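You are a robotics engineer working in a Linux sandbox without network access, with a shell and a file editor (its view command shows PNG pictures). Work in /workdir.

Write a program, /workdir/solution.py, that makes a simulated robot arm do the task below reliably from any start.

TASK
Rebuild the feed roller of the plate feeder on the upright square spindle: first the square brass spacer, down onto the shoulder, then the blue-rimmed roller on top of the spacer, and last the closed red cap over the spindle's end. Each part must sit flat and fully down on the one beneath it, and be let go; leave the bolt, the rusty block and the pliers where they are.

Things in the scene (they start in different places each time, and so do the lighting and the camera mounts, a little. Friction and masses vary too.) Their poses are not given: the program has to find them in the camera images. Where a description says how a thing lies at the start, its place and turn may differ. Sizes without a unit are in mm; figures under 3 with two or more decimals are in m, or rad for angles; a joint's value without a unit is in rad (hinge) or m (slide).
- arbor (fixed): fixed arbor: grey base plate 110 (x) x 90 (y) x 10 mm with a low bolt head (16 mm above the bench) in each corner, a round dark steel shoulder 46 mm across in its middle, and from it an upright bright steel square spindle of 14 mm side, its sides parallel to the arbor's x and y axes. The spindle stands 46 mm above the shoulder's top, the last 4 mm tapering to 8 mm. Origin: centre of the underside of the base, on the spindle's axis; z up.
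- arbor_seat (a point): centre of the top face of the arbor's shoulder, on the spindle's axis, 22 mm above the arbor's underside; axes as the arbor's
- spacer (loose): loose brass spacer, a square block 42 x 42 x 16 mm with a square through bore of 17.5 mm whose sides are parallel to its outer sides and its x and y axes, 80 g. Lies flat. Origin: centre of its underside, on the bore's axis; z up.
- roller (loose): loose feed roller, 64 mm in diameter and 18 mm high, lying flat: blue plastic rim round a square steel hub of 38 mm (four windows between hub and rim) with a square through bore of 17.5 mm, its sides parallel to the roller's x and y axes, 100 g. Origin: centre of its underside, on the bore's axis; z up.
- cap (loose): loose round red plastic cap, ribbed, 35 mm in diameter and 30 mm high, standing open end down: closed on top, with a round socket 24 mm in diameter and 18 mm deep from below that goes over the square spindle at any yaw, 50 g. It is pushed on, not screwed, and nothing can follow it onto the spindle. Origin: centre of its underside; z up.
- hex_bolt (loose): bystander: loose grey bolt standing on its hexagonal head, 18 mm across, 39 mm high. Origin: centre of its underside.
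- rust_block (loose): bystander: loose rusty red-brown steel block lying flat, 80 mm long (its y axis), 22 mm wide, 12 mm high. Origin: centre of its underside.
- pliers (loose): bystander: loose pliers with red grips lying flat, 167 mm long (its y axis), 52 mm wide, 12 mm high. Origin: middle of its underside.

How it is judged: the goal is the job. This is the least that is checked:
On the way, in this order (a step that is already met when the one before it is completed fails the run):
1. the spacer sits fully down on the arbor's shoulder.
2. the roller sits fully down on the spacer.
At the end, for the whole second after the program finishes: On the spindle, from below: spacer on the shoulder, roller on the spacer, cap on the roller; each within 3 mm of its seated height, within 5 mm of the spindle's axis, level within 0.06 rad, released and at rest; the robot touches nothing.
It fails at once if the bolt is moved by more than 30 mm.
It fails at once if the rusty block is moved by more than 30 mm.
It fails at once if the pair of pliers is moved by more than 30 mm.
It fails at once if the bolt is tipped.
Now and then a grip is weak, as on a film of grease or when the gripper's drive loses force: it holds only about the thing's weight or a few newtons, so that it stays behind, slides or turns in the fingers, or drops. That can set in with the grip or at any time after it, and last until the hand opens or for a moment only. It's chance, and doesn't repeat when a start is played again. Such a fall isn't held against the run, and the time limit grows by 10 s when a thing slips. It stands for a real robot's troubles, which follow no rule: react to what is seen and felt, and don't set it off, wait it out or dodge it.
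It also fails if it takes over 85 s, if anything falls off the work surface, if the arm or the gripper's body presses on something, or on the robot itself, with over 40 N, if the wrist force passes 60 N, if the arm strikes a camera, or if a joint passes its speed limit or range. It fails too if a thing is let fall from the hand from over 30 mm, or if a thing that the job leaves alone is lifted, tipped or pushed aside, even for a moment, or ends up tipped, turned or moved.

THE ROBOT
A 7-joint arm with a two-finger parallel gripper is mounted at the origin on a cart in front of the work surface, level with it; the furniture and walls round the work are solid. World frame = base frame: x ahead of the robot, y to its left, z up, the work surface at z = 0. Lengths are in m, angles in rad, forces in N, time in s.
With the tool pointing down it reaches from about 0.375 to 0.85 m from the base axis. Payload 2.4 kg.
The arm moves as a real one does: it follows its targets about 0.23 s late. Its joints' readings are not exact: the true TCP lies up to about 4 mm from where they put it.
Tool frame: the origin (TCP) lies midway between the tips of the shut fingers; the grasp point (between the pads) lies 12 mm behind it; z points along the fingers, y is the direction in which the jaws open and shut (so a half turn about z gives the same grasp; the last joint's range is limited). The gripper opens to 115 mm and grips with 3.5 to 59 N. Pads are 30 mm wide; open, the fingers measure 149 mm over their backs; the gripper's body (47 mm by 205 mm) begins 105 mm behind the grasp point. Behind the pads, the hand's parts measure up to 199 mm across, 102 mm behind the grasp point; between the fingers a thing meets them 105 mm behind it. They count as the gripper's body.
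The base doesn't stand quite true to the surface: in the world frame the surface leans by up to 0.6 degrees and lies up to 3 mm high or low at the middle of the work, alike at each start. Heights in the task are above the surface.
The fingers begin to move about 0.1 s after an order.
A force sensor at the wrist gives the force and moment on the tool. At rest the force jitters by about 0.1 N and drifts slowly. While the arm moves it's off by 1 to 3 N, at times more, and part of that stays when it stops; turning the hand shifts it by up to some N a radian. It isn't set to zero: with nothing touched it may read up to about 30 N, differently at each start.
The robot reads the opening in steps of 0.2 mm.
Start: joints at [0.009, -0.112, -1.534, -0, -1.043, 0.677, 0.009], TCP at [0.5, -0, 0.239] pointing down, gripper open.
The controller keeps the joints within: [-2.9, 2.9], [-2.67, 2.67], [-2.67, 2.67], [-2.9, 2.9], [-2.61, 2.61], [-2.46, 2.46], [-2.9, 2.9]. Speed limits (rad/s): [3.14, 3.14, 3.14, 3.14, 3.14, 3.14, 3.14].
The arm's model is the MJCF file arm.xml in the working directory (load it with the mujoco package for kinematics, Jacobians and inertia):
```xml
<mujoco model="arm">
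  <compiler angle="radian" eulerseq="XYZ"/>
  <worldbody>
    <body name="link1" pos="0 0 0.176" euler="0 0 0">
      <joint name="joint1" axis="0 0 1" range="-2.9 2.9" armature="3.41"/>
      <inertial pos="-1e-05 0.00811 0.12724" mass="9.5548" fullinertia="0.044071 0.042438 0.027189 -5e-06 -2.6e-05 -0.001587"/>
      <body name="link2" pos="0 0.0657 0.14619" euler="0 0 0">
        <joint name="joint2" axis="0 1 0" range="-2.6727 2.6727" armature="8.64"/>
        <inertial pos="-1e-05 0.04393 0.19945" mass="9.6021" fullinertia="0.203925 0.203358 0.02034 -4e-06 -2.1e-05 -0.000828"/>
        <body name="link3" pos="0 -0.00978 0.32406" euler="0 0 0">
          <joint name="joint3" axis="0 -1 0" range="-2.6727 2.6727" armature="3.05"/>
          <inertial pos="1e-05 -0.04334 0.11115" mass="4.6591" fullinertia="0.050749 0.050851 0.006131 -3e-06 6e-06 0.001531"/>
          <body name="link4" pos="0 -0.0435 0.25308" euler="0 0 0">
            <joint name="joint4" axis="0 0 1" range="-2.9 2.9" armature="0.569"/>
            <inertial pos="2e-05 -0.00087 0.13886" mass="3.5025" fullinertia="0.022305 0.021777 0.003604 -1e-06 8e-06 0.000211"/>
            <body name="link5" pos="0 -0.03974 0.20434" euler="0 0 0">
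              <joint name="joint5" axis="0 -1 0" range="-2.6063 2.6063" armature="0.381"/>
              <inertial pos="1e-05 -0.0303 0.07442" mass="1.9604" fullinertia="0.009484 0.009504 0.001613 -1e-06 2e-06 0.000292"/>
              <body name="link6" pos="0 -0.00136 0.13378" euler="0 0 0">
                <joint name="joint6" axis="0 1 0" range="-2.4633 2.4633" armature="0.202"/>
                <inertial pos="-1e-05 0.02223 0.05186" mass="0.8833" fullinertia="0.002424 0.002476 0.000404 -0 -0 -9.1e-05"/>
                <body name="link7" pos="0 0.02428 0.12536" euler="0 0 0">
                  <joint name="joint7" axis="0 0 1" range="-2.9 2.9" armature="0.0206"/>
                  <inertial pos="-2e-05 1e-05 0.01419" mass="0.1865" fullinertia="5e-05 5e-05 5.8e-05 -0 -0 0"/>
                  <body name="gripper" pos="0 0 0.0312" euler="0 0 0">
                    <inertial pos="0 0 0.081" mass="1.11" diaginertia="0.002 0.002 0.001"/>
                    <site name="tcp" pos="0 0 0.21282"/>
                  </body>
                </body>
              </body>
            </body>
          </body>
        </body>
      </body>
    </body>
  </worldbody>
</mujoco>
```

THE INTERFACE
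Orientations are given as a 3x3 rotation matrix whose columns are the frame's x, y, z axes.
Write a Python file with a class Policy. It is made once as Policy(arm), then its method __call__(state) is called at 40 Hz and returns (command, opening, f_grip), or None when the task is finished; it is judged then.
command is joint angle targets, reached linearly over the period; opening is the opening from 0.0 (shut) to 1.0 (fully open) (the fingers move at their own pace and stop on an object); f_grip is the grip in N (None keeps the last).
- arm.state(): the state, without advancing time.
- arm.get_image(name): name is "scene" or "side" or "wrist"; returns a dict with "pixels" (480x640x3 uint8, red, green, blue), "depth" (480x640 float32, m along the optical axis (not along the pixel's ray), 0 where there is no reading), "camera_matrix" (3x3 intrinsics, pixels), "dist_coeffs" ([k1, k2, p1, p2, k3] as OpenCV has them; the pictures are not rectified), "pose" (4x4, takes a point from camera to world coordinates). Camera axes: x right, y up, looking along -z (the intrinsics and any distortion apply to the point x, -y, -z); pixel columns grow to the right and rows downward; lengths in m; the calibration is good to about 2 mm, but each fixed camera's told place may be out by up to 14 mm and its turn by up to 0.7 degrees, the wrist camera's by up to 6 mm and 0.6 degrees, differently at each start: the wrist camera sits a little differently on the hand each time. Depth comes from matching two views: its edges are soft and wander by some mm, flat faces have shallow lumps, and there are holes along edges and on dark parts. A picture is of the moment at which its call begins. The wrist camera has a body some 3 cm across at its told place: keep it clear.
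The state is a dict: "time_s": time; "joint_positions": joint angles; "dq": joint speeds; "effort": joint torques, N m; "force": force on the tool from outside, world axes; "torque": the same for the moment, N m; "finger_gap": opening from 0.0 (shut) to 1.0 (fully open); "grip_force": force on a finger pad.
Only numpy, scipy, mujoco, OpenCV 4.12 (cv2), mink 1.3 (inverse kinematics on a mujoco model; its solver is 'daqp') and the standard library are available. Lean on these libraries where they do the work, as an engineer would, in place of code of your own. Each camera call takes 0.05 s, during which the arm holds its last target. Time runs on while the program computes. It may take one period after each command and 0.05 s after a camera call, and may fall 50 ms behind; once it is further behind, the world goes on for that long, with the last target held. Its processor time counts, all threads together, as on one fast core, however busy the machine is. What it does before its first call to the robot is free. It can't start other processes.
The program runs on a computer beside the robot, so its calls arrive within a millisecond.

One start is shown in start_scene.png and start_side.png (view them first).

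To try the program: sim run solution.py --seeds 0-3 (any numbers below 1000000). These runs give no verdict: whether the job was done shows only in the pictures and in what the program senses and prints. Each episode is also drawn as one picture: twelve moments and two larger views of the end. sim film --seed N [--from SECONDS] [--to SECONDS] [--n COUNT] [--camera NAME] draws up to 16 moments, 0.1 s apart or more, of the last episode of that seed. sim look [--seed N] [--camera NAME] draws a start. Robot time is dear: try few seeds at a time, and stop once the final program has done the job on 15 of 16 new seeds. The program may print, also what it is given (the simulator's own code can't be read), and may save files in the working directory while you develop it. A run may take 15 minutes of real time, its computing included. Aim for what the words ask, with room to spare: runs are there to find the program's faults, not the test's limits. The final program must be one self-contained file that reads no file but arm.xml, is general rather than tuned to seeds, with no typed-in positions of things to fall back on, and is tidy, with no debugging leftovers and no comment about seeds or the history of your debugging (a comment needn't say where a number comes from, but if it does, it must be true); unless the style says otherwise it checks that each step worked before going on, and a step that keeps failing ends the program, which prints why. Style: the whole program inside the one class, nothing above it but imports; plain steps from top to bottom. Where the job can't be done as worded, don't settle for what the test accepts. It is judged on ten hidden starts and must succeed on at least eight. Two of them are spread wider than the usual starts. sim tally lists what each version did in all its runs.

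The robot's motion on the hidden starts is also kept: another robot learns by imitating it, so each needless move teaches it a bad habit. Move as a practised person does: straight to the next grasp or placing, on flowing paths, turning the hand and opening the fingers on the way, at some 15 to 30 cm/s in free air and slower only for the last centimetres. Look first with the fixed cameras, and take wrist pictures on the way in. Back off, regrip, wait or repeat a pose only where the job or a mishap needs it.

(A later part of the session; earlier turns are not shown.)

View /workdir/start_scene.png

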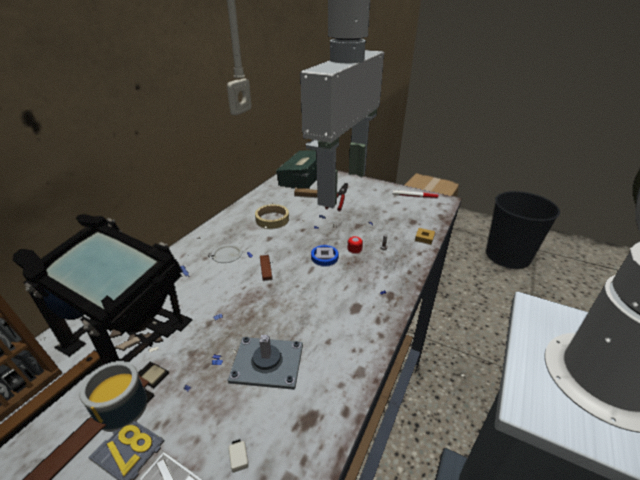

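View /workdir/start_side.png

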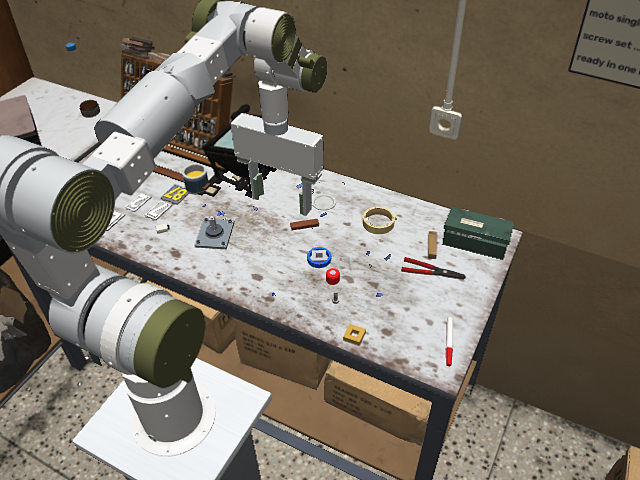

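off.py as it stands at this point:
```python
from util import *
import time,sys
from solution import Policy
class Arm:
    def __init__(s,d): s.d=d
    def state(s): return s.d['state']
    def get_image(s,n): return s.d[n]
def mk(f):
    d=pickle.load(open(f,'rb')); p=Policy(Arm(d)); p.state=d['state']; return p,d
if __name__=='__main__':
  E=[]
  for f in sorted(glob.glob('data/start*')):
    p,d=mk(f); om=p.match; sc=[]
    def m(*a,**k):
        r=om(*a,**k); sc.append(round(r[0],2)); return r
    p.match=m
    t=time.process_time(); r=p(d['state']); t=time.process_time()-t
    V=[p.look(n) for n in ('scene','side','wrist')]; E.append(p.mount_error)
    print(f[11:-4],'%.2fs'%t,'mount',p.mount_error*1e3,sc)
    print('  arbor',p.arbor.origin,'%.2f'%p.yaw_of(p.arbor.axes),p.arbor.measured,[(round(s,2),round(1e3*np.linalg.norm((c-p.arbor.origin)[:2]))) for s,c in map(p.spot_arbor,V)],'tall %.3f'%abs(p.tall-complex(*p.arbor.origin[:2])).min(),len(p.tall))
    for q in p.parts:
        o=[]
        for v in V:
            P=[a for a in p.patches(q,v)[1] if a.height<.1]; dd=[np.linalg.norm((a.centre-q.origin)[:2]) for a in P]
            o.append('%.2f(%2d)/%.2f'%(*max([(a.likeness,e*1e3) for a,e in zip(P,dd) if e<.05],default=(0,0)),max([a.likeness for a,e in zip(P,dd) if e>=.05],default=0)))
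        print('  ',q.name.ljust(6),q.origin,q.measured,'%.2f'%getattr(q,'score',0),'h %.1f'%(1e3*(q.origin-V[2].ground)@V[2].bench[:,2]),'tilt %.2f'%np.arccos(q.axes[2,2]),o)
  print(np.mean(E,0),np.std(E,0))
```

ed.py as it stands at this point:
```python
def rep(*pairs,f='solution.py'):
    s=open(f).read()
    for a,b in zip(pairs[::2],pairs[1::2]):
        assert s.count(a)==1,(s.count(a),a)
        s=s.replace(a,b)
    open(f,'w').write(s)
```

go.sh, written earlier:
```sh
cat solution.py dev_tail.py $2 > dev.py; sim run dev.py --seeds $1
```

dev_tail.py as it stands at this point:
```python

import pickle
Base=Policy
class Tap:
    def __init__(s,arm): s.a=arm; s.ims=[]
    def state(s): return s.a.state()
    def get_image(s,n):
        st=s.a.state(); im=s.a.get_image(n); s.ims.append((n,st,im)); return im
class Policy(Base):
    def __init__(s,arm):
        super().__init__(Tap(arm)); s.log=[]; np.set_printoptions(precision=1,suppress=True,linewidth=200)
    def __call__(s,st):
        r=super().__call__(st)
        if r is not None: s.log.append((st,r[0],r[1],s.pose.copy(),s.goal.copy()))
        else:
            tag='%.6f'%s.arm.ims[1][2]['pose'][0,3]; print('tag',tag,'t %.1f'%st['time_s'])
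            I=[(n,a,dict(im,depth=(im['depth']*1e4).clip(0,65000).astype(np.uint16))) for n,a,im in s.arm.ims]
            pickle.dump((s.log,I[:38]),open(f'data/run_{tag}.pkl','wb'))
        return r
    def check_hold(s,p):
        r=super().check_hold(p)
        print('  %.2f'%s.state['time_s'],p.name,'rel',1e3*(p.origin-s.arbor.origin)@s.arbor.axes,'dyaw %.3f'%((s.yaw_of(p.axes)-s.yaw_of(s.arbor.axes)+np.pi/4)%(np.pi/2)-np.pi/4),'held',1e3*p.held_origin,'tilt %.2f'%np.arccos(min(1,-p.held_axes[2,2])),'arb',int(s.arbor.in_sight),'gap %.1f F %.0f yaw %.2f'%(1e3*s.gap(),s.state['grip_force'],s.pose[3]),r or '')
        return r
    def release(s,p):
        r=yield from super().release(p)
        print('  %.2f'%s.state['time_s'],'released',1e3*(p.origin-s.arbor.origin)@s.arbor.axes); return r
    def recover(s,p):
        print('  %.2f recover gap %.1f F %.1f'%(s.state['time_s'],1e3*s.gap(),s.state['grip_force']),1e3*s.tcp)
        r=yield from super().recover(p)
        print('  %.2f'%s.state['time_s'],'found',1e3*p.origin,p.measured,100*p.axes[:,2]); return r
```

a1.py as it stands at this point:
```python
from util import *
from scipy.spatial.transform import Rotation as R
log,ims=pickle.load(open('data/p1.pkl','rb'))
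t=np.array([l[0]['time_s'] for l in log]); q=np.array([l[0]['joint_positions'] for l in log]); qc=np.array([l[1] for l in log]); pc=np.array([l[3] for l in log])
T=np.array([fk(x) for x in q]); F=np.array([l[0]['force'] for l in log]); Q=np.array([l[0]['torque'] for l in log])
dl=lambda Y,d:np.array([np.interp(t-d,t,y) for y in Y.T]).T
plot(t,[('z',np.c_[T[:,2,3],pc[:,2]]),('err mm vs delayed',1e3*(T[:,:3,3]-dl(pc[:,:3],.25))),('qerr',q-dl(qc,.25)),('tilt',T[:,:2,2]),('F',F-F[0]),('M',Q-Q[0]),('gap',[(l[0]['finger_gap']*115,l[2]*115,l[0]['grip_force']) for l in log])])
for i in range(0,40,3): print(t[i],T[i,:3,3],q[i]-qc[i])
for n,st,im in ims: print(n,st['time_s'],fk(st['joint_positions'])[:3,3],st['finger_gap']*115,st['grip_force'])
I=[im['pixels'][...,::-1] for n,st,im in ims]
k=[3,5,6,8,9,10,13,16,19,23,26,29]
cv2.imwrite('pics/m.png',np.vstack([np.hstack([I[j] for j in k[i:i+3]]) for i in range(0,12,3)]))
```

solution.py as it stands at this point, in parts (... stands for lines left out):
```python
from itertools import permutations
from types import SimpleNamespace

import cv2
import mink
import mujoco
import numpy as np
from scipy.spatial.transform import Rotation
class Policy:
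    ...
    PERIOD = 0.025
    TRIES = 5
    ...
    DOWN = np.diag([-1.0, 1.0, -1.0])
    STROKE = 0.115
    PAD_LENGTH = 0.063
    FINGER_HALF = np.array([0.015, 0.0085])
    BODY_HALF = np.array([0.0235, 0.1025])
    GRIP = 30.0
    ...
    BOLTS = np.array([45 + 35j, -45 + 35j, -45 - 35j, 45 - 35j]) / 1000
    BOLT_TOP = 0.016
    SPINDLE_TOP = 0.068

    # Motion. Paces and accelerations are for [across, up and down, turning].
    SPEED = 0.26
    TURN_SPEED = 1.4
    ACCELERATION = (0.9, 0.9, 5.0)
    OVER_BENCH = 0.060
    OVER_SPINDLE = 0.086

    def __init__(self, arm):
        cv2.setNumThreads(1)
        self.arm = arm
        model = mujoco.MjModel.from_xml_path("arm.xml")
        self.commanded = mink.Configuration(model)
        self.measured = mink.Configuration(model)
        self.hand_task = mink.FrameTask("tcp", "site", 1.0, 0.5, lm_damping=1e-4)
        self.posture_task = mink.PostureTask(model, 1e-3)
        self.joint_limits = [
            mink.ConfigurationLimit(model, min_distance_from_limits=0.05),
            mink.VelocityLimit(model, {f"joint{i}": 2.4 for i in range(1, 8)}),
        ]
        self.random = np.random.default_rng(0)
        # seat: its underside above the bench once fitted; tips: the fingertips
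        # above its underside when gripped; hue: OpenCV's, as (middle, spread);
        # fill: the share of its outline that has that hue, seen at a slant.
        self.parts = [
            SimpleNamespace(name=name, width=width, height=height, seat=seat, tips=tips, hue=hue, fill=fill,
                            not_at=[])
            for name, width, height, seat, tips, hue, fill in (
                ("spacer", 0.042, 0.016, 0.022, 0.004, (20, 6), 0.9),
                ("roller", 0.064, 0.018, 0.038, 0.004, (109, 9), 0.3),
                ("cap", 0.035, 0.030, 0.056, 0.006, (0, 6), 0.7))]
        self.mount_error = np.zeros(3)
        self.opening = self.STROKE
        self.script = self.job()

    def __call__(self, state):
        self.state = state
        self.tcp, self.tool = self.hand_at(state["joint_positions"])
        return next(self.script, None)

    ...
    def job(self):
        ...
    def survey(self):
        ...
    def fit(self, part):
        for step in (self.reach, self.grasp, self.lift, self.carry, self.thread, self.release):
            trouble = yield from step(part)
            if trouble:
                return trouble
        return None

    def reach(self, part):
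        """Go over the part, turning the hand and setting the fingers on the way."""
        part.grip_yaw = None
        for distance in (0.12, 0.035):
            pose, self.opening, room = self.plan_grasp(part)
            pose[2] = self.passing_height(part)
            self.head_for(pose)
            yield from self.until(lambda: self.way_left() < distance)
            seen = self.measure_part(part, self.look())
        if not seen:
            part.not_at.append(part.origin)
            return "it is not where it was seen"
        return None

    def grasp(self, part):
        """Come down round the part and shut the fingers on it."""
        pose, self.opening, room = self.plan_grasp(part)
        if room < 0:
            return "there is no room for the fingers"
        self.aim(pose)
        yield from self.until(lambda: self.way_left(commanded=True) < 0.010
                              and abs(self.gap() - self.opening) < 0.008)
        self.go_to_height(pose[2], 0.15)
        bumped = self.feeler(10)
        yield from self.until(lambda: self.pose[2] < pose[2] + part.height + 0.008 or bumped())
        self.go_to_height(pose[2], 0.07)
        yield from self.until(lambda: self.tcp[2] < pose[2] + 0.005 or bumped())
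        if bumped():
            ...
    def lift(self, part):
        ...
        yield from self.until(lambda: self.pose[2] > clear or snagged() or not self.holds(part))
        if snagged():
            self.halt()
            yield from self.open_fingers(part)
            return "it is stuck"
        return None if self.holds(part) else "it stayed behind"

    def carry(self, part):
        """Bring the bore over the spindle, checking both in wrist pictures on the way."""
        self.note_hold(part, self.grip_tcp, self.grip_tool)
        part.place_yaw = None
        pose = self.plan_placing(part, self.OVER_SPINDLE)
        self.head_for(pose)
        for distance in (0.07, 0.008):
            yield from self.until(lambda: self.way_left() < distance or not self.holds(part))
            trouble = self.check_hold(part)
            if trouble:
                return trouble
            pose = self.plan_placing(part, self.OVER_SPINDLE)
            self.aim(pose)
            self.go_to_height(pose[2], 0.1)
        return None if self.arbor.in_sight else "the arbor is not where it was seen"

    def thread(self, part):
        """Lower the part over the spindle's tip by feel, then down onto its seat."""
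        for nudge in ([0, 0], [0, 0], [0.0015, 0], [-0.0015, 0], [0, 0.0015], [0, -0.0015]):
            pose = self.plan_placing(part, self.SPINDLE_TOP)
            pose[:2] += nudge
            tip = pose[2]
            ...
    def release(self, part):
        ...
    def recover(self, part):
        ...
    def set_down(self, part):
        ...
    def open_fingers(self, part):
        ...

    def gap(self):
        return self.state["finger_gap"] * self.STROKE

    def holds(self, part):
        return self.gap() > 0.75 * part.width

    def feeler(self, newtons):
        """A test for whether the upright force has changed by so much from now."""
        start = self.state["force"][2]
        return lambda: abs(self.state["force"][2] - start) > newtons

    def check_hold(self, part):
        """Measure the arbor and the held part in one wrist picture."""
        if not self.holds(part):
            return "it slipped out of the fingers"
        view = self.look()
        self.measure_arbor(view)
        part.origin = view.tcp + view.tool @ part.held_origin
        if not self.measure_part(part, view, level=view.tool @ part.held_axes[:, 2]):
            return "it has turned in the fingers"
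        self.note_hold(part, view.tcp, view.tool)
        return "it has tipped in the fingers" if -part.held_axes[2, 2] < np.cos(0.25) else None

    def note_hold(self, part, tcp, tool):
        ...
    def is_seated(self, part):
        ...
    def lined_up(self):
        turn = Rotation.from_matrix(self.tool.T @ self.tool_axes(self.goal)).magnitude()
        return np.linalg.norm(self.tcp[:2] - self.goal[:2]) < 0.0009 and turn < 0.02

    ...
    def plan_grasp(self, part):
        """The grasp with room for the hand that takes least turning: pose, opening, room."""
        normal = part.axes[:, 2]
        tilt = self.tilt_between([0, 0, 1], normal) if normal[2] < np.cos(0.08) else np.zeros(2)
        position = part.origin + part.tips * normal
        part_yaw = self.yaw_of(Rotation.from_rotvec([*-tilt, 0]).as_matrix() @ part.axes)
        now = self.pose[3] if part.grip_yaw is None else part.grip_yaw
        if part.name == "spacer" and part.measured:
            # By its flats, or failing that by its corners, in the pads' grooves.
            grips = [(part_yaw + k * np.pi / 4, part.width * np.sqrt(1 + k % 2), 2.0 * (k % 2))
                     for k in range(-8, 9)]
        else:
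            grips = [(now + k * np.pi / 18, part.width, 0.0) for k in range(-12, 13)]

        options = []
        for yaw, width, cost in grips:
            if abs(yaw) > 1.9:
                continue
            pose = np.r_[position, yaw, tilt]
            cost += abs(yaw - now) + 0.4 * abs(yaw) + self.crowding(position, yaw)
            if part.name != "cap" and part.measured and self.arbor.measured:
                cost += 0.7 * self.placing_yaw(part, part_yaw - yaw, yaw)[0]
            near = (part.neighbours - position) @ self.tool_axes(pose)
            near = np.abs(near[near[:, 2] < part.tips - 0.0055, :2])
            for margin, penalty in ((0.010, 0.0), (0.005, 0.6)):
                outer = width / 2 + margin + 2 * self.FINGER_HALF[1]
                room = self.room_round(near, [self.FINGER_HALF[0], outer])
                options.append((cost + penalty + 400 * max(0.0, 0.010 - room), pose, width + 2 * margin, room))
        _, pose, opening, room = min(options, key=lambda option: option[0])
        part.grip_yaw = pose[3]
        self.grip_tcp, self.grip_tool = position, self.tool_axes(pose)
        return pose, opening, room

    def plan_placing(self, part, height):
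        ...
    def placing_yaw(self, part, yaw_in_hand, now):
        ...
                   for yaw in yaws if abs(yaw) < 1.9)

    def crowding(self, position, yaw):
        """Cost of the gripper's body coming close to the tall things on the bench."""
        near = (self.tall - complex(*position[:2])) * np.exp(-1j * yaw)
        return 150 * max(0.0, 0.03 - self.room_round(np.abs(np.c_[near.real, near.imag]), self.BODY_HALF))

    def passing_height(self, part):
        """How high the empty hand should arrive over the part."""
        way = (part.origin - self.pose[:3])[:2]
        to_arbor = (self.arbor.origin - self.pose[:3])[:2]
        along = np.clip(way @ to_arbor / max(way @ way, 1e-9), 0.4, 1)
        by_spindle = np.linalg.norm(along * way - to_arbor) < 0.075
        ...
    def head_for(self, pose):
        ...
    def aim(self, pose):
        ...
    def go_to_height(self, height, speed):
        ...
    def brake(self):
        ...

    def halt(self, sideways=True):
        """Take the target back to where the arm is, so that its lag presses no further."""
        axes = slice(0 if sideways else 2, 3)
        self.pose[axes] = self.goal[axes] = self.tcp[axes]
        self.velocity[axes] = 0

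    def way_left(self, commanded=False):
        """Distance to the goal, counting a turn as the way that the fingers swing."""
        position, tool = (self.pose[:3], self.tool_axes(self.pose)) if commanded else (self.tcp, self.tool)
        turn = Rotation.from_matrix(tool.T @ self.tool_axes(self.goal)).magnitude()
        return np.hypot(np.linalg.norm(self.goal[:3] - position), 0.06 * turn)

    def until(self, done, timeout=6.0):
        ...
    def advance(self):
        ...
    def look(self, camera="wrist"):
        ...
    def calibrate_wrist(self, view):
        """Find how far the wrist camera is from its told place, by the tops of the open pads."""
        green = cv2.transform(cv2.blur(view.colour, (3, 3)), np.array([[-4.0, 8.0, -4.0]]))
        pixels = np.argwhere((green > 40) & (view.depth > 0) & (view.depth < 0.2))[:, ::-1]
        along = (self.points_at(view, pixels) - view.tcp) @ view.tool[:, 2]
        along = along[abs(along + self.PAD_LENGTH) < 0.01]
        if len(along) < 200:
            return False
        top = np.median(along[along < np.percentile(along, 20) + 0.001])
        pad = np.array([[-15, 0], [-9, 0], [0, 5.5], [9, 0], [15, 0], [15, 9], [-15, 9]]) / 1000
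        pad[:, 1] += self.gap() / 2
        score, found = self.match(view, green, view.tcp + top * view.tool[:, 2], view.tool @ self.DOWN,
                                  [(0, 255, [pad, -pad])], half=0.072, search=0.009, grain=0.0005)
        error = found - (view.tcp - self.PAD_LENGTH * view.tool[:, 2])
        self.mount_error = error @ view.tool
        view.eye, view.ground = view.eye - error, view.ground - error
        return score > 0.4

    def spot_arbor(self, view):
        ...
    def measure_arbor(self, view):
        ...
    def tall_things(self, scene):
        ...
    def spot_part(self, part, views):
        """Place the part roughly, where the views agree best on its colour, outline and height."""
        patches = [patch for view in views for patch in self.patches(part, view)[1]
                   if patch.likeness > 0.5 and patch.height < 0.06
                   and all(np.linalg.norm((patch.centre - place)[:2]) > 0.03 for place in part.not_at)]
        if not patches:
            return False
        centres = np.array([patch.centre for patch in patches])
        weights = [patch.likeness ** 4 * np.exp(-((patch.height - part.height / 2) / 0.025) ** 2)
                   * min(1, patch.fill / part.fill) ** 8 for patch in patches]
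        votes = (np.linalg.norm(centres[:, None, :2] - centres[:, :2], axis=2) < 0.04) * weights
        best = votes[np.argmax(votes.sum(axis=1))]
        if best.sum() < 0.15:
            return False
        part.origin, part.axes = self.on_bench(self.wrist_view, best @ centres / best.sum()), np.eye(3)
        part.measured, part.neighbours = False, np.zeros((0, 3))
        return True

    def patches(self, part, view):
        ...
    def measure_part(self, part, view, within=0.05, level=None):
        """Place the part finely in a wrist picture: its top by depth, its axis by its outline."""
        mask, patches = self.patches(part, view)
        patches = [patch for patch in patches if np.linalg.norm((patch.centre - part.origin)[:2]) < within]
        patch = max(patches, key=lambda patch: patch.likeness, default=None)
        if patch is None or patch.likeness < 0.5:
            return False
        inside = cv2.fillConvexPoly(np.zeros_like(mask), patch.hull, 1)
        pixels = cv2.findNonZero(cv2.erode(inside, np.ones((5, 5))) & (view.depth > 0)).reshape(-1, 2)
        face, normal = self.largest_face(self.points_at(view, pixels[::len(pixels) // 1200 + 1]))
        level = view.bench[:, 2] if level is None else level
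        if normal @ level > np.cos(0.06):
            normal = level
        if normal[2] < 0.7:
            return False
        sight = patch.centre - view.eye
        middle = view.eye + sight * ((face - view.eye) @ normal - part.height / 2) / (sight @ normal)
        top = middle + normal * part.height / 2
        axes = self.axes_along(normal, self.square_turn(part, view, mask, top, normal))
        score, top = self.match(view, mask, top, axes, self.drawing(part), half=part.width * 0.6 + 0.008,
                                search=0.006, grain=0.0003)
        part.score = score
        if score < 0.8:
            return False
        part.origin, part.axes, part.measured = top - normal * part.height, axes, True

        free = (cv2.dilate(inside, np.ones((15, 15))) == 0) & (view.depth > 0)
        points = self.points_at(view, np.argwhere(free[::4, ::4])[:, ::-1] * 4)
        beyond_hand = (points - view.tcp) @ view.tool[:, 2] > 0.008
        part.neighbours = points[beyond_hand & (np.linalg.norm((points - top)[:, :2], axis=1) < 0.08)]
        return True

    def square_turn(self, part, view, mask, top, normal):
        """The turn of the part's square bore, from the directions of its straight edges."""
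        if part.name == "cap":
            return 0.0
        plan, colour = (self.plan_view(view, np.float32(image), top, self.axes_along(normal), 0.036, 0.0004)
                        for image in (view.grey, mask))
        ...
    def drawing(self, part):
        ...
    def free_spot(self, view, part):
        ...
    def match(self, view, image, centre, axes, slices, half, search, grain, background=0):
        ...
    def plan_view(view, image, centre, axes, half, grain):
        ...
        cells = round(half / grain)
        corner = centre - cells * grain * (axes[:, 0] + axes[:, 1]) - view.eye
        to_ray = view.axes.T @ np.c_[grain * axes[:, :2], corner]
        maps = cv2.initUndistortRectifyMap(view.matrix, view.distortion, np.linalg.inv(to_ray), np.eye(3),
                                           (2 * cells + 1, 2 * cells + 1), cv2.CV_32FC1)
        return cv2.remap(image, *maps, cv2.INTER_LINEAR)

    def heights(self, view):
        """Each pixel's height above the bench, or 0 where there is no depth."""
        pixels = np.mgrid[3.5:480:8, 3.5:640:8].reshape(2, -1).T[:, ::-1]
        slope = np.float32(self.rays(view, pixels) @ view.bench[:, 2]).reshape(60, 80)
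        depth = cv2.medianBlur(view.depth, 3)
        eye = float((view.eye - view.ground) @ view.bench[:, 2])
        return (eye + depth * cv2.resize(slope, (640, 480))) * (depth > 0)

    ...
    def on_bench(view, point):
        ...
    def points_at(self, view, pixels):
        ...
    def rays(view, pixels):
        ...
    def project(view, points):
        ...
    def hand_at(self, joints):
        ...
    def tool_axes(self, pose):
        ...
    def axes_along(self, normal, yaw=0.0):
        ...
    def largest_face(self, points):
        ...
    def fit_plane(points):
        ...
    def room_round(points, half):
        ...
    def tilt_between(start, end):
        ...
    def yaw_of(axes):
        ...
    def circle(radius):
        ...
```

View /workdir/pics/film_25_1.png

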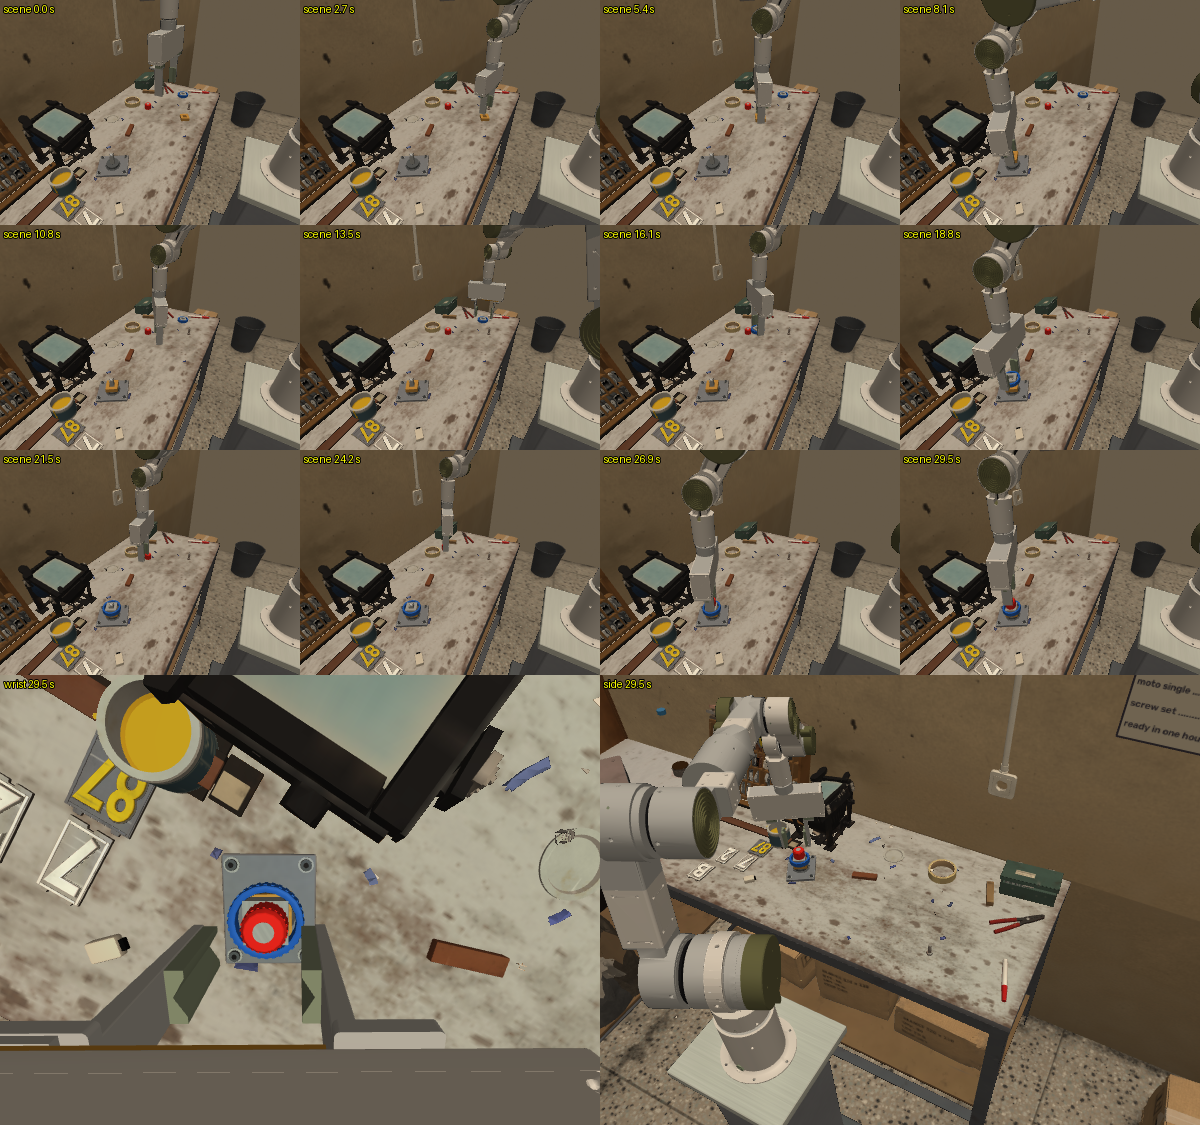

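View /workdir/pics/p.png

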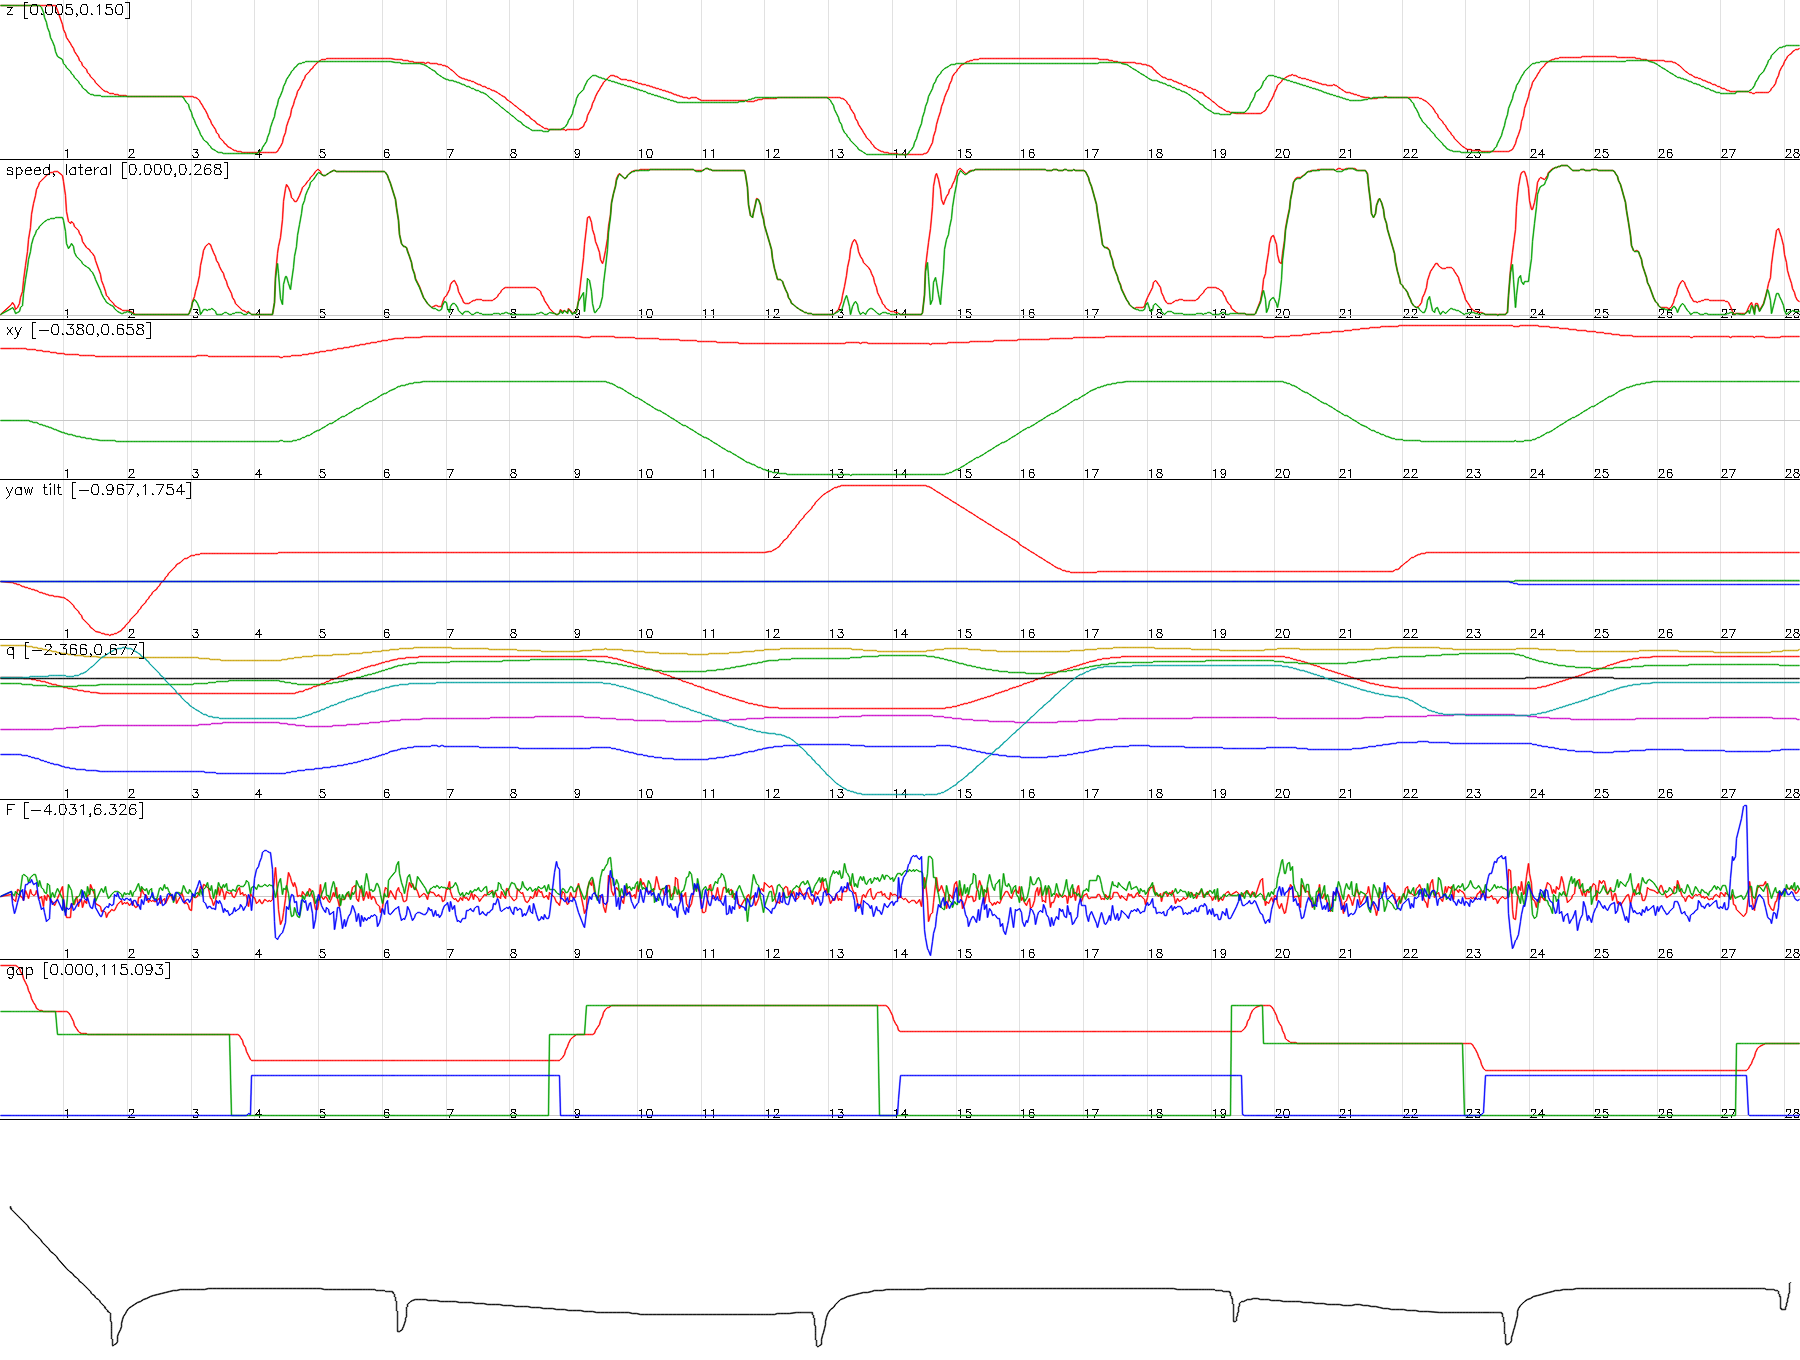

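```bash
cd /workdir; cat > off4.py <<'E'
from off import *
tag=sys.argv[1]
log,ims=pickle.load(open(f'data/run_{tag}.pkl','rb'))
for n,st,im in ims: im['depth']=im['depth'].astype(np.float32)/1e4
d={n:im for n,st,im in ims[:3]}; d['state']=ims[2][1]; p=Policy(Arm(d)); p(d['state']); tiles=[]
for n,st,im in ims[2:]:
    if n!='wrist': continue
    d['state']=st; d['wrist']=im; v=p.look()
    for q in p.parts:
        if np.linalg.norm((q.origin-v.tcp)[:2])<.18 and st['grip_force']<1 and p.measure_part(q,v):
            I=cv2.convertScaleAbs(v.colour[...,::-1],alpha=1.3); N=q.neighbours; h=(N-v.ground)@v.bench[:,2]
            if (h>.0055).any():
              for u,hh in zip(p.project(v,N[h>.0055]),h[h>.0055]): cv2.circle(I,tuple(u.astype(int).tolist()),1,(0,255,0) if hh<.009 else (255,0,255),-1)
            tiles.append(cv2.putText(I[:420],'%.2f %s'%(st['time_s'],q.name),(5,20),0,.7,(0,255,255),2))
P=cloud(im)-v.tool@p.mount_error; k=(im['depth']>0); k[150:]=0; print(np.percentile(P[k][:,2],[90,99,99.9]))
s=p.look('scene'); H=p.heights(s)[200:330,:200]; print(np.percentile(H,[80,90,99,99.9]))
tiles=tiles[:9]; tiles+=[tiles[0]*0]*(-len(tiles)%3); cv2.imwrite('pics/m.png',np.vstack([np.hstack(tiles[i:i+3]) for i in range(0,len(tiles),3)]))
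E
python off4.py -0.401529
```

View /workdir/pics/m.png

```text
[0.1764 0.1785 0.1793]
[0.1717 0.192  0.2404 0.2533]
```

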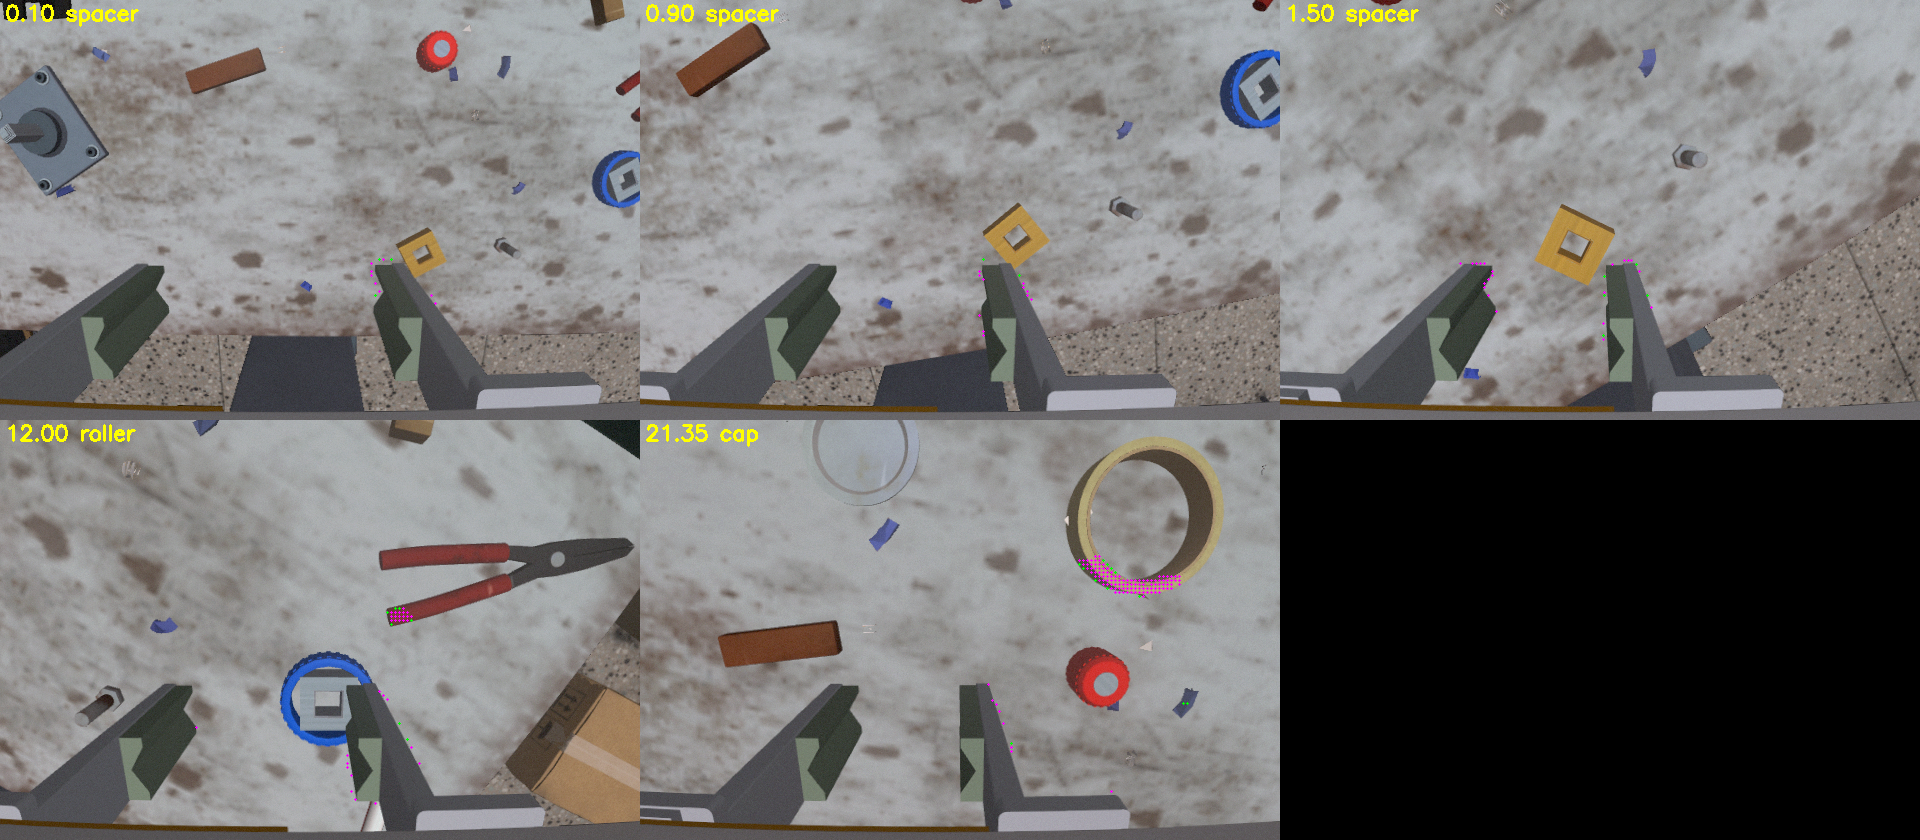

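```bash
cd /workdir; cat >> ed.py <<'E'
import re
def fn(name,new,f='solution.py'):
    s=open(f).read()
    m=re.search(r'^    def '+name+r'\(.*?(?=^    (def |@|# --)|\Z)',s,re.S|re.M); assert m,name
    open(f,'w').write(s[:m.start()]+(new.strip('\n')+'\n\n' if new else '')+s[m.end():])
E
python - <<'E'
from ed import *
fn('reach','''
    def reach(self, part):
        """Go over the part, turning the hand and setting the fingers on the way."""
        part.grip_yaw = None
        bench = self.on_bench(self.wrist_view, part.origin)[2]
        top = part.origin[2] + part.height
        pose, self.opening, _ = self.plan_grasp(part)
        pose[2] = max(bench + self.OVER_SPINDLE, top + 0.03)
        self.head_for(pose)
        if self.way_across(self.tcp) > 0.2:
            yield from self.until(lambda: self.way_across(self.tcp) < 0.16)
            self.measure_part(part, self.look())
            pose, self.opening, _ = self.plan_grasp(part)
            self.aim(pose)
        yield from self.until(lambda: self.way_across(self.pose) < 0.03)
        if self.way_across(self.arbor.origin) > 0.09:
            self.go_to_height(max(bench + self.OVER_BOLT, top + 0.02), max(self.pace[1], 0.08))
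        yield from self.until(lambda: self.way_across(self.tcp) < 0.010 and self.way_left() < 0.05)
        if not self.measure_part(part, self.look()):
            part.not_at.append(part.origin)
            return "it is not where it was seen"
        return None
''')
fn('passing_height','')
fn('carry','''
    def carry(self, part):
        """Bring the bore over the spindle, measuring both in wrist pictures on the way."""
        part.place_yaw = None
        self.head_for(self.plan_placing(part, self.OVER_SPINDLE))
        sighted = False
        for distance in (0.07, 0.008):
            yield from self.until(lambda: self.way_across(self.tcp) < distance or not self.holds(part))
            trouble = self.check_hold(part)
            if trouble:
                return trouble
            sighted |= self.arbor.in_sight
            pose = self.plan_placing(part, self.SPINDLE_TOP + 0.008)
            self.aim(pose)
            self.go_to_height(pose[2], 0.03)
        return None if sighted else "the arbor is not where it was seen"
''')
fn('feeler','''
    def feeler(self, newtons):
        """A test for whether the upright force has changed by so much from now."""
        start = np.median(self.forces)
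        return lambda: abs(self.forces[-1] - start) > newtons
''')
rep('OVER_BENCH = 0.060','OVER_BOLT = 0.050','OVER_SPINDLE = 0.086','OVER_SPINDLE = 0.088',
'from itertools','from collections import deque\nfrom itertools',
'''        self.opening = self.STROKE
''','''        self.opening = self.STROKE
        self.forces = deque(maxlen=8)
''','''        self.state = state
''','''        self.state = state
        self.forces.append(state["force"][2])
''','''    def way_left(self''','''    def way_across(self, position):
        return np.linalg.norm(self.goal[:2] - position[:2])

    def way_left(self''',
'np.linalg.norm(self.tcp[:2] - self.goal[:2]) < 0.0009','self.way_across(self.tcp) < 0.0009',
'''        self.grip_tcp, self.grip_tool = position, self.tool_axes(pose)
''','''        part.held_origin = np.array([0, 0, part.tips])
        part.held_axes = self.DOWN @ self.axes_along([0, 0, 1], part_yaw - pose[3])
''','''        self.note_hold(part, view.tcp, view.tool)
''','''        part.held_origin = view.tool.T @ (part.origin - view.tcp)
        part.held_axes = view.tool.T @ part.axes
''','''        if normal @ level > np.cos(0.06):
            normal = level
''','''        sight = patch.centre - view.eye
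        # A lean within the depth's noise, which grows with distance, is taken as none.
        if normal @ level > np.cos(0.35 * np.linalg.norm(sight)):
            normal = level
''','''            return False
        sight = patch.centre - view.eye
''','''            return False
''','''
        free = (cv2.dilate(inside, np.ones((15, 15))) == 0) & (view.depth > 0)
        points = self.points_at(view, np.argwhere(free[::4, ::4])[:, ::-1] * 4)
        beyond_hand = (points - view.tcp) @ view.tool[:, 2] > 0.008
        part.neighbours = points[beyond_hand & (np.linalg.norm((points - top)[:, :2], axis=1) < 0.08)]
        return True
''','''        self.note_neighbours(part, view, inside)
        return True

    def note_neighbours(self, part, view, outline):
        """Keep the depth points round the part, with the earlier ones that the hand now hides."""
        hand = self.heights(view, view.tcp + 0.008 * view.tool[:, 2], -view.tool[:, 2]) > 0
        hand, outline = (cv2.dilate(np.uint8(mask), np.ones((17, 17))) > 0 for mask in (hand, outline))
        points = self.points_at(view, np.argwhere((~hand & ~outline & (view.depth > 0))[::4, ::4])[:, ::-1] * 4)
        if len(part.neighbours):
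            column, row = np.int32(np.clip(self.project(view, part.neighbours), 0, [639, 479])).T
            points = np.vstack([points, part.neighbours[hand[row, column]]])
        part.neighbours = points[np.linalg.norm((points - part.origin)[:, :2], axis=1) < 0.08]
''','''    def heights(self, view):
        """Each pixel's height above the bench, or 0 where there is no depth."""
''','''    def heights(self, view, ground=None, up=None):
        """Each pixel's height above the bench, or above a given plane; 0 where there is no depth."""
        if ground is None:
            ground, up = view.ground, view.bench[:, 2]
''','self.rays(view, pixels) @ view.bench[:, 2])','self.rays(view, pixels) @ up)','float((view.eye - view.ground) @ view.bench[:, 2])','float((view.eye - ground) @ up)',
'near[:, 2] < part.tips - 0.0055','near[:, 2] < part.tips - 0.007')
fn('note_hold','')
E
python off4.py -0.401529; sh go.sh 2-7
```

```text
[0.1764 0.1785 0.1793]
[0.1717 0.192  0.2404 0.2533]
seed 2: ran (22.71 s, 0.06 s of it while the program computed)
  peaks (forces smoothed over 0.04 s; joint_speed as a share of its limit): {'wrist_N': 3.65, 'joint_speed': 0.18}
  printed:
      5.26 spacer rel [-30.4  63.3  95.3] dyaw -0.007 held [0.5 0.3 4.9] tilt 0.00 arb 1 gap 41.7 F 30 yaw 0.00 
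      5.73 spacer rel [-5.9  5.5 85.9] dyaw -0.002 held [0.5 0.  4.9] tilt 0.00 arb 1 gap 41.7 F 30 yaw 0.00 
      7.61 spacer rel [-0.2 -0.5 22.4] dyaw -0.037 held [0.6 0.3 5. ] tilt 0.00 arb 1 gap 41.7 F 30 yaw 0.00 
      8.18 released [-0.6 -0.4 21.7]
    spacer: seated
      11.76 roller rel [-32.4  57.6  91.2] dyaw -0.002 held [0.2 0.1 5.1] tilt 0.00 arb 1 gap 63.8 F 30 yaw -0.05 
      12.21 roller rel [-4.7  6.1 83.7] dyaw 0.006 held [ 0.1 -0.1  4.9] tilt 0.00 arb 1 gap 63.8 F 30 yaw -0.05 
      13.73 roller rel [ 0.1 -0.7 38.2] dyaw -0.007 held [0.2 0.  5.1] tilt 0.00 arb 1 gap 63.8 F 30 yaw -0.06 
      14.23 released [-0.  -0.8 37.2]
    roller: seated
      18.86 cap rel [-33.4  57.2  92.9] dyaw 0.004 held [0.1 0.4 6.9] tilt 0.00 arb 1 gap 34.5 F 30 yaw -0.06 
      19.31 cap rel [-4.9  4.9 84.2] dyaw -0.000 held [0.2 0.4 7.1] tilt 0.00 arb 1 gap 34.5 F 30 yaw -0.06 
      20.41 cap rel [ 0.2 -0.5 56.2] dyaw 0.000 held [0.2 0.5 7.1] tilt 0.00 arb 1 gap 34.5 F 30 yaw -0.06 
      20.88 released [-0.  -0.1 55.8]
    cap: seated
    tag -0.394254 t 21.4
seed 3: ran (22.3 s, 0.12 s of it while the program computed)
  peaks (forces smoothed over 0.04 s; joint_speed as a share of its limit): {'wrist_N': 4.03, 'joint_speed': 0.16}
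  printed:
      4.91 spacer rel [  0.5 -67.2  94.5] dyaw -0.025 held [0.5 0.2 4.5] tilt 0.00 arb 1 gap 41.7 F 30 yaw 0.08 
      5.36 spacer rel [ 0.6 -7.1 84.6] dyaw -0.000 held [0.4 0.5 4.6] tilt 0.00 arb 1 gap 41.7 F 30 yaw 0.08 
      7.28 spacer rel [ 0.3  0.2 22.1] dyaw -0.039 held [0.1 0.5 4.7] tilt 0.00 arb 1 gap 41.7 F 30 yaw 0.08 
      7.86 released [ 0.9  0.1 22. ]
    spacer: seated
      12.66 roller rel [ 14.6 -64.9  93.7] dyaw -0.035 held [0.4 0.2 4.7] tilt 0.00 arb 1 gap 62.9 F 30 yaw 0.83 
      13.11 roller rel [ 3.1 -7.3 85.8] dyaw 0.003 held [0.5 0.2 4.8] tilt 0.00 arb 1 gap 62.9 F 30 yaw 0.83 
      14.66 roller rel [ 0.1  0.2 38.2] dyaw 0.001 held [0.5 0.2 4.7] tilt 0.00 arb 1 gap 62.9 F 30 yaw 0.82 
      15.16 released [ 0.4  0.3 37.5]
    roller: seated
      18.23 cap rel [  0.  -67.4  81.7] dyaw -0.082 held [0.2 0.7 6.2] tilt 0.00 arb 1 gap 33.9 F 30 yaw 0.82 
      18.71 cap rel [-1.  -7.1 82.3] dyaw -0.082 held [0.3 0.7 6.4] tilt 0.00 arb 1 gap 33.9 F 30 yaw 0.82 
      19.93 cap rel [-0.3 -0.2 56.3] dyaw -0.079 held [0.1 0.4 6.2] tilt 0.00 arb 1 gap 33.9 F 30 yaw 0.82 
      20.43 released [-0.7 -0.3 56.1]
    cap: seated
    tag -0.419925 t 20.9
seed 4: ran (22.88 s, 0.06 s of it while the program computed)
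  peaks (forces smoothed over 0.04 s; joint_speed as a share of its limit): {'wrist_N': 4.03, 'joint_speed': 0.33}
  printed:
      3.56 spacer rel [-33.8  58.5  92.6] dyaw 0.002 held [-0.4  0.5  4.3] tilt 0.00 arb 1 gap 41.7 F 30 yaw -0.51 
      4.01 spacer rel [ 4.4 -6.6 84.1] dyaw 0.005 held [-0.4  0.5  4.4] tilt 0.00 arb 1 gap 41.7 F 30 yaw -0.52 
      5.98 spacer rel [-0.1  0.4 22.2] dyaw -0.037 held [-0.4  0.5  4.4] tilt 0.00 arb 1 gap 41.7 F 30 yaw -0.52 
      6.56 released [ 0.2  0.5 21.7]
    spacer: seated
      11.78 roller rel [ 34.4 -58.8  92.3] dyaw -0.009 held [-0.3  0.3  4.2] tilt 0.00 arb 1 gap 63.8 F 30 yaw -0.76 
      12.23 roller rel [ 4.  -6.6 82.5] dyaw -0.004 held [-0.2  0.2  4.7] tilt 0.00 arb 1 gap 63.8 F 30 yaw -0.76 
      13.93 roller rel [ 0.5  0.1 38.5] dyaw 0.001 held [-0.5  0.3  4.2] tilt 0.00 arb 1 gap 63.8 F 30 yaw -0.75 
      14.43 released [ 0.3  0.4 37.3]
    roller: seated
      18.93 cap rel [ 51.7 -43.1  93.8] dyaw 0.516 held [-0.6  0.5  6.6] tilt 0.00 arb 0 gap 34.5 F 30 yaw -0.75 
      19.38 cap rel [ 5.9 -5.3 85. ] dyaw 0.513 held [-0.5  0.5  6.5] tilt 0.00 arb 1 gap 34.5 F 30 yaw -0.75 
      20.58 cap rel [ 0.4 -0.1 56.2] dyaw 0.515 held [-1.   0.5  6.5] tilt 0.00 arb 1 gap 34.5 F 30 yaw -0.75 
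      21.06 released [ 0.3  0.  56.2]
    cap: seated
    tag -0.411927 t 21.6
seed 5: ran (24.47 s, 0.05 s of it while the program computed)
  peaks (forces smoothed over 0.04 s; joint_speed as a share of its limit): {'wrist_N': 4.11, 'joint_speed': 0.31}
  printed:
      4.85 spacer rel [-25.3  63.   93.6] dyaw 0.020 held [0.3 0.1 4.5] tilt 0.00 arb 1 gap 41.7 F 30 yaw -0.28 
      5.33 spacer rel [-3.7  6.5 84.2] dyaw -0.000 held [0.3 0.  4.7] tilt 0.00 arb 1 gap 41.7 F 30 yaw -0.28 
      7.25 spacer rel [-0.1 -0.5 22.5] dyaw -0.030 held [0.5 0.3 4.5] tilt 0.00 arb 1 gap 41.7 F 30 yaw -0.28 
      7.83 released [-0.5 -0.7 21.8]
    spacer: seated
      11.50 roller rel [-24.6  60.5  88.8] dyaw -0.012 held [-0.1  0.1  5.1] tilt 0.00 arb 1 gap 63.1 F 30 yaw -0.12 
      11.95 roller rel [ 3.1 -7.3 81.9] dyaw 0.011 held [-0.2  0.1  4.9] tilt 0.00 arb 1 gap 63.1 F 30 yaw -0.11 
      13.62 roller rel [-0.3 -0.1 38.1] dyaw 0.004 held [-0.   0.1  5. ] tilt 0.00 arb 1 gap 63.1 F 30 yaw -0.13 
      14.12 released [ 0.   0.2 37.4]
    roller: seated
      20.43 cap rel [ 11.  -65.1  91.9] dyaw 0.280 held [0.2 0.4 6.8] tilt 0.00 arb 1 gap 34.3 F 30 yaw -0.13 
      20.88 cap rel [ 2.2 -7.2 82.2] dyaw 0.277 held [0.1 0.4 6.9] tilt 0.00 arb 1 gap 34.3 F 30 yaw -0.13 
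      22.18 cap rel [ 0.1 -0.1 56.2] dyaw 0.281 held [0.  0.4 6.7] tilt 0.00 arb 1 gap 34.3 F 30 yaw -0.13 
      22.65 released [ 0.2 -0.1 55.7]
    cap: seated
    tag -0.394021 t 23.2
seed 6: ran (21.82 s, 0.05 s of it while the program computed)
  peaks (forces smoothed over 0.04 s; joint_speed as a share of its limit): {'wrist_N': 4.1, 'joint_speed': 0.23}
  printed:
      3.95 spacer rel [ 24.8 -62.   93.3] dyaw -0.036 held [-0.5 -0.   4.6] tilt 0.00 arb 1 gap 41.7 F 30 yaw -0.16 
      4.40 spacer rel [ 3.5 -6.1 86.5] dyaw -0.003 held [-0.4  0.2  4.5] tilt 0.00 arb 1 gap 41.7 F 30 yaw -0.16 
      6.28 spacer rel [ 0.5  0.1 22.1] dyaw -0.032 held [-0.7  0.2  4.5] tilt 0.00 arb 1 gap 41.7 F 30 yaw -0.16 
      6.85 released [ 1.   0.3 21.8]
    spacer: seated
      11.82 roller rel [ 15.  -63.1  92.7] dyaw 0.005 held [0.5 0.1 4.6] tilt 0.00 arb 1 gap 63.6 F 30 yaw -0.35 
      12.28 roller rel [ 1.6 -7.1 82.7] dyaw 0.009 held [ 0.4 -0.   4.6] tilt 0.00 arb 1 gap 63.6 F 30 yaw -0.36 
      13.93 roller rel [-0.  -0.1 38.2] dyaw -0.005 held [ 0.4 -0.   4.5] tilt 0.00 arb 1 gap 63.6 F 30 yaw -0.37 
      14.43 released [-0.5 -0.4 37.4]
    roller: seated
      17.77 cap rel [  0.2 -66.5  89.3] dyaw 0.165 held [-0.5  0.3  6.5] tilt 0.00 arb 1 gap 33.9 F 30 yaw -0.37 
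      18.23 cap rel [-0.4  7.8 82.4] dyaw 0.166 held [-0.6  0.3  6.5] tilt 0.00 arb 1 gap 33.9 F 30 yaw -0.37 
      19.52 cap rel [ 0.1 -0.3 56. ] dyaw 0.166 held [-0.5  0.3  6.6] tilt 0.00 arb 1 gap 33.9 F 30 yaw -0.37 
      20.00 released [-0.1 -0.2 56.2]
    cap: seated
    tag -0.419947 t 20.5
seed 7: ran (23.9 s)
  peaks (forces smoothed over 0.04 s; joint_speed as a share of its limit): {'wrist_N': 3.92, 'joint_speed': 0.17}
  printed:
      6.05 spacer rel [  1.2 -67.5  91.9] dyaw 0.006 held [0.1 0.6 4.8] tilt 0.00 arb 1 gap 41.7 F 30 yaw -0.34 
      6.50 spacer rel [ 0.7 -7.7 82.8] dyaw -0.005 held [0.3 0.6 4.7] tilt 0.00 arb 1 gap 41.7 F 30 yaw -0.34 
      8.57 spacer rel [ 0.3  0.1 22.3] dyaw -0.042 held [-0.1  0.5  4.6] tilt 0.00 arb 1 gap 41.7 F 30 yaw -0.34 
      9.15 released [ 0.5 -0.2 22. ]
    spacer: seated
      13.18 roller rel [ 41.4 -50.1  93. ] dyaw -0.090 held [-0.6 -0.1  4.5] tilt 0.00 arb 1 gap 63.6 F 30 yaw 0.40 
      13.62 roller rel [ 4.8 -5.5 83.6] dyaw -0.007 held [-0.2  0.1  4.9] tilt 0.00 arb 1 gap 63.6 F 30 yaw 0.40 
      15.28 roller rel [ 0.2  0.2 38.6] dyaw -0.001 held [-0.5 -0.1  4.7] tilt 0.00 arb 1 gap 63.6 F 30 yaw 0.41 
      15.78 released [ 0.3  0.4 37.7]
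    roller: seated
      20.05 cap rel [  0.7 -67.6  90.2] dyaw 0.341 held [0.2 0.7 6.8] tilt 0.00 arb 1 gap 34.3 F 30 yaw 0.41 
      20.50 cap rel [ 0.3 -7.7 81.8] dyaw 0.342 held [0.2 0.7 6.8] tilt 0.00 arb 1 gap 34.3 F 30 yaw 0.41 
      21.60 cap rel [-0.2  0.  56.3] dyaw 0.341 held [-0.   0.6  6.7] tilt 0.00 arb 1 gap 34.3 F 30 yaw 0.41 
      22.07 released [-0.7  0.3 56. ]
    cap: seated
    tag -0.420029 t 22.6
seed 2 drawn, picture: /workdir/pics/film_31_2.png
seed 3 drawn, picture: /workdir/pics/film_31_3.png
seed 4 drawn, picture: /workdir/pics/film_31_4.png
seed 5 drawn, picture: /workdir/pics/film_31_5.png
seed 6 drawn, picture: /workdir/pics/film_31_6.png
seed 7 drawn, picture: /workdir/pics/film_31_7.png
6 run
```

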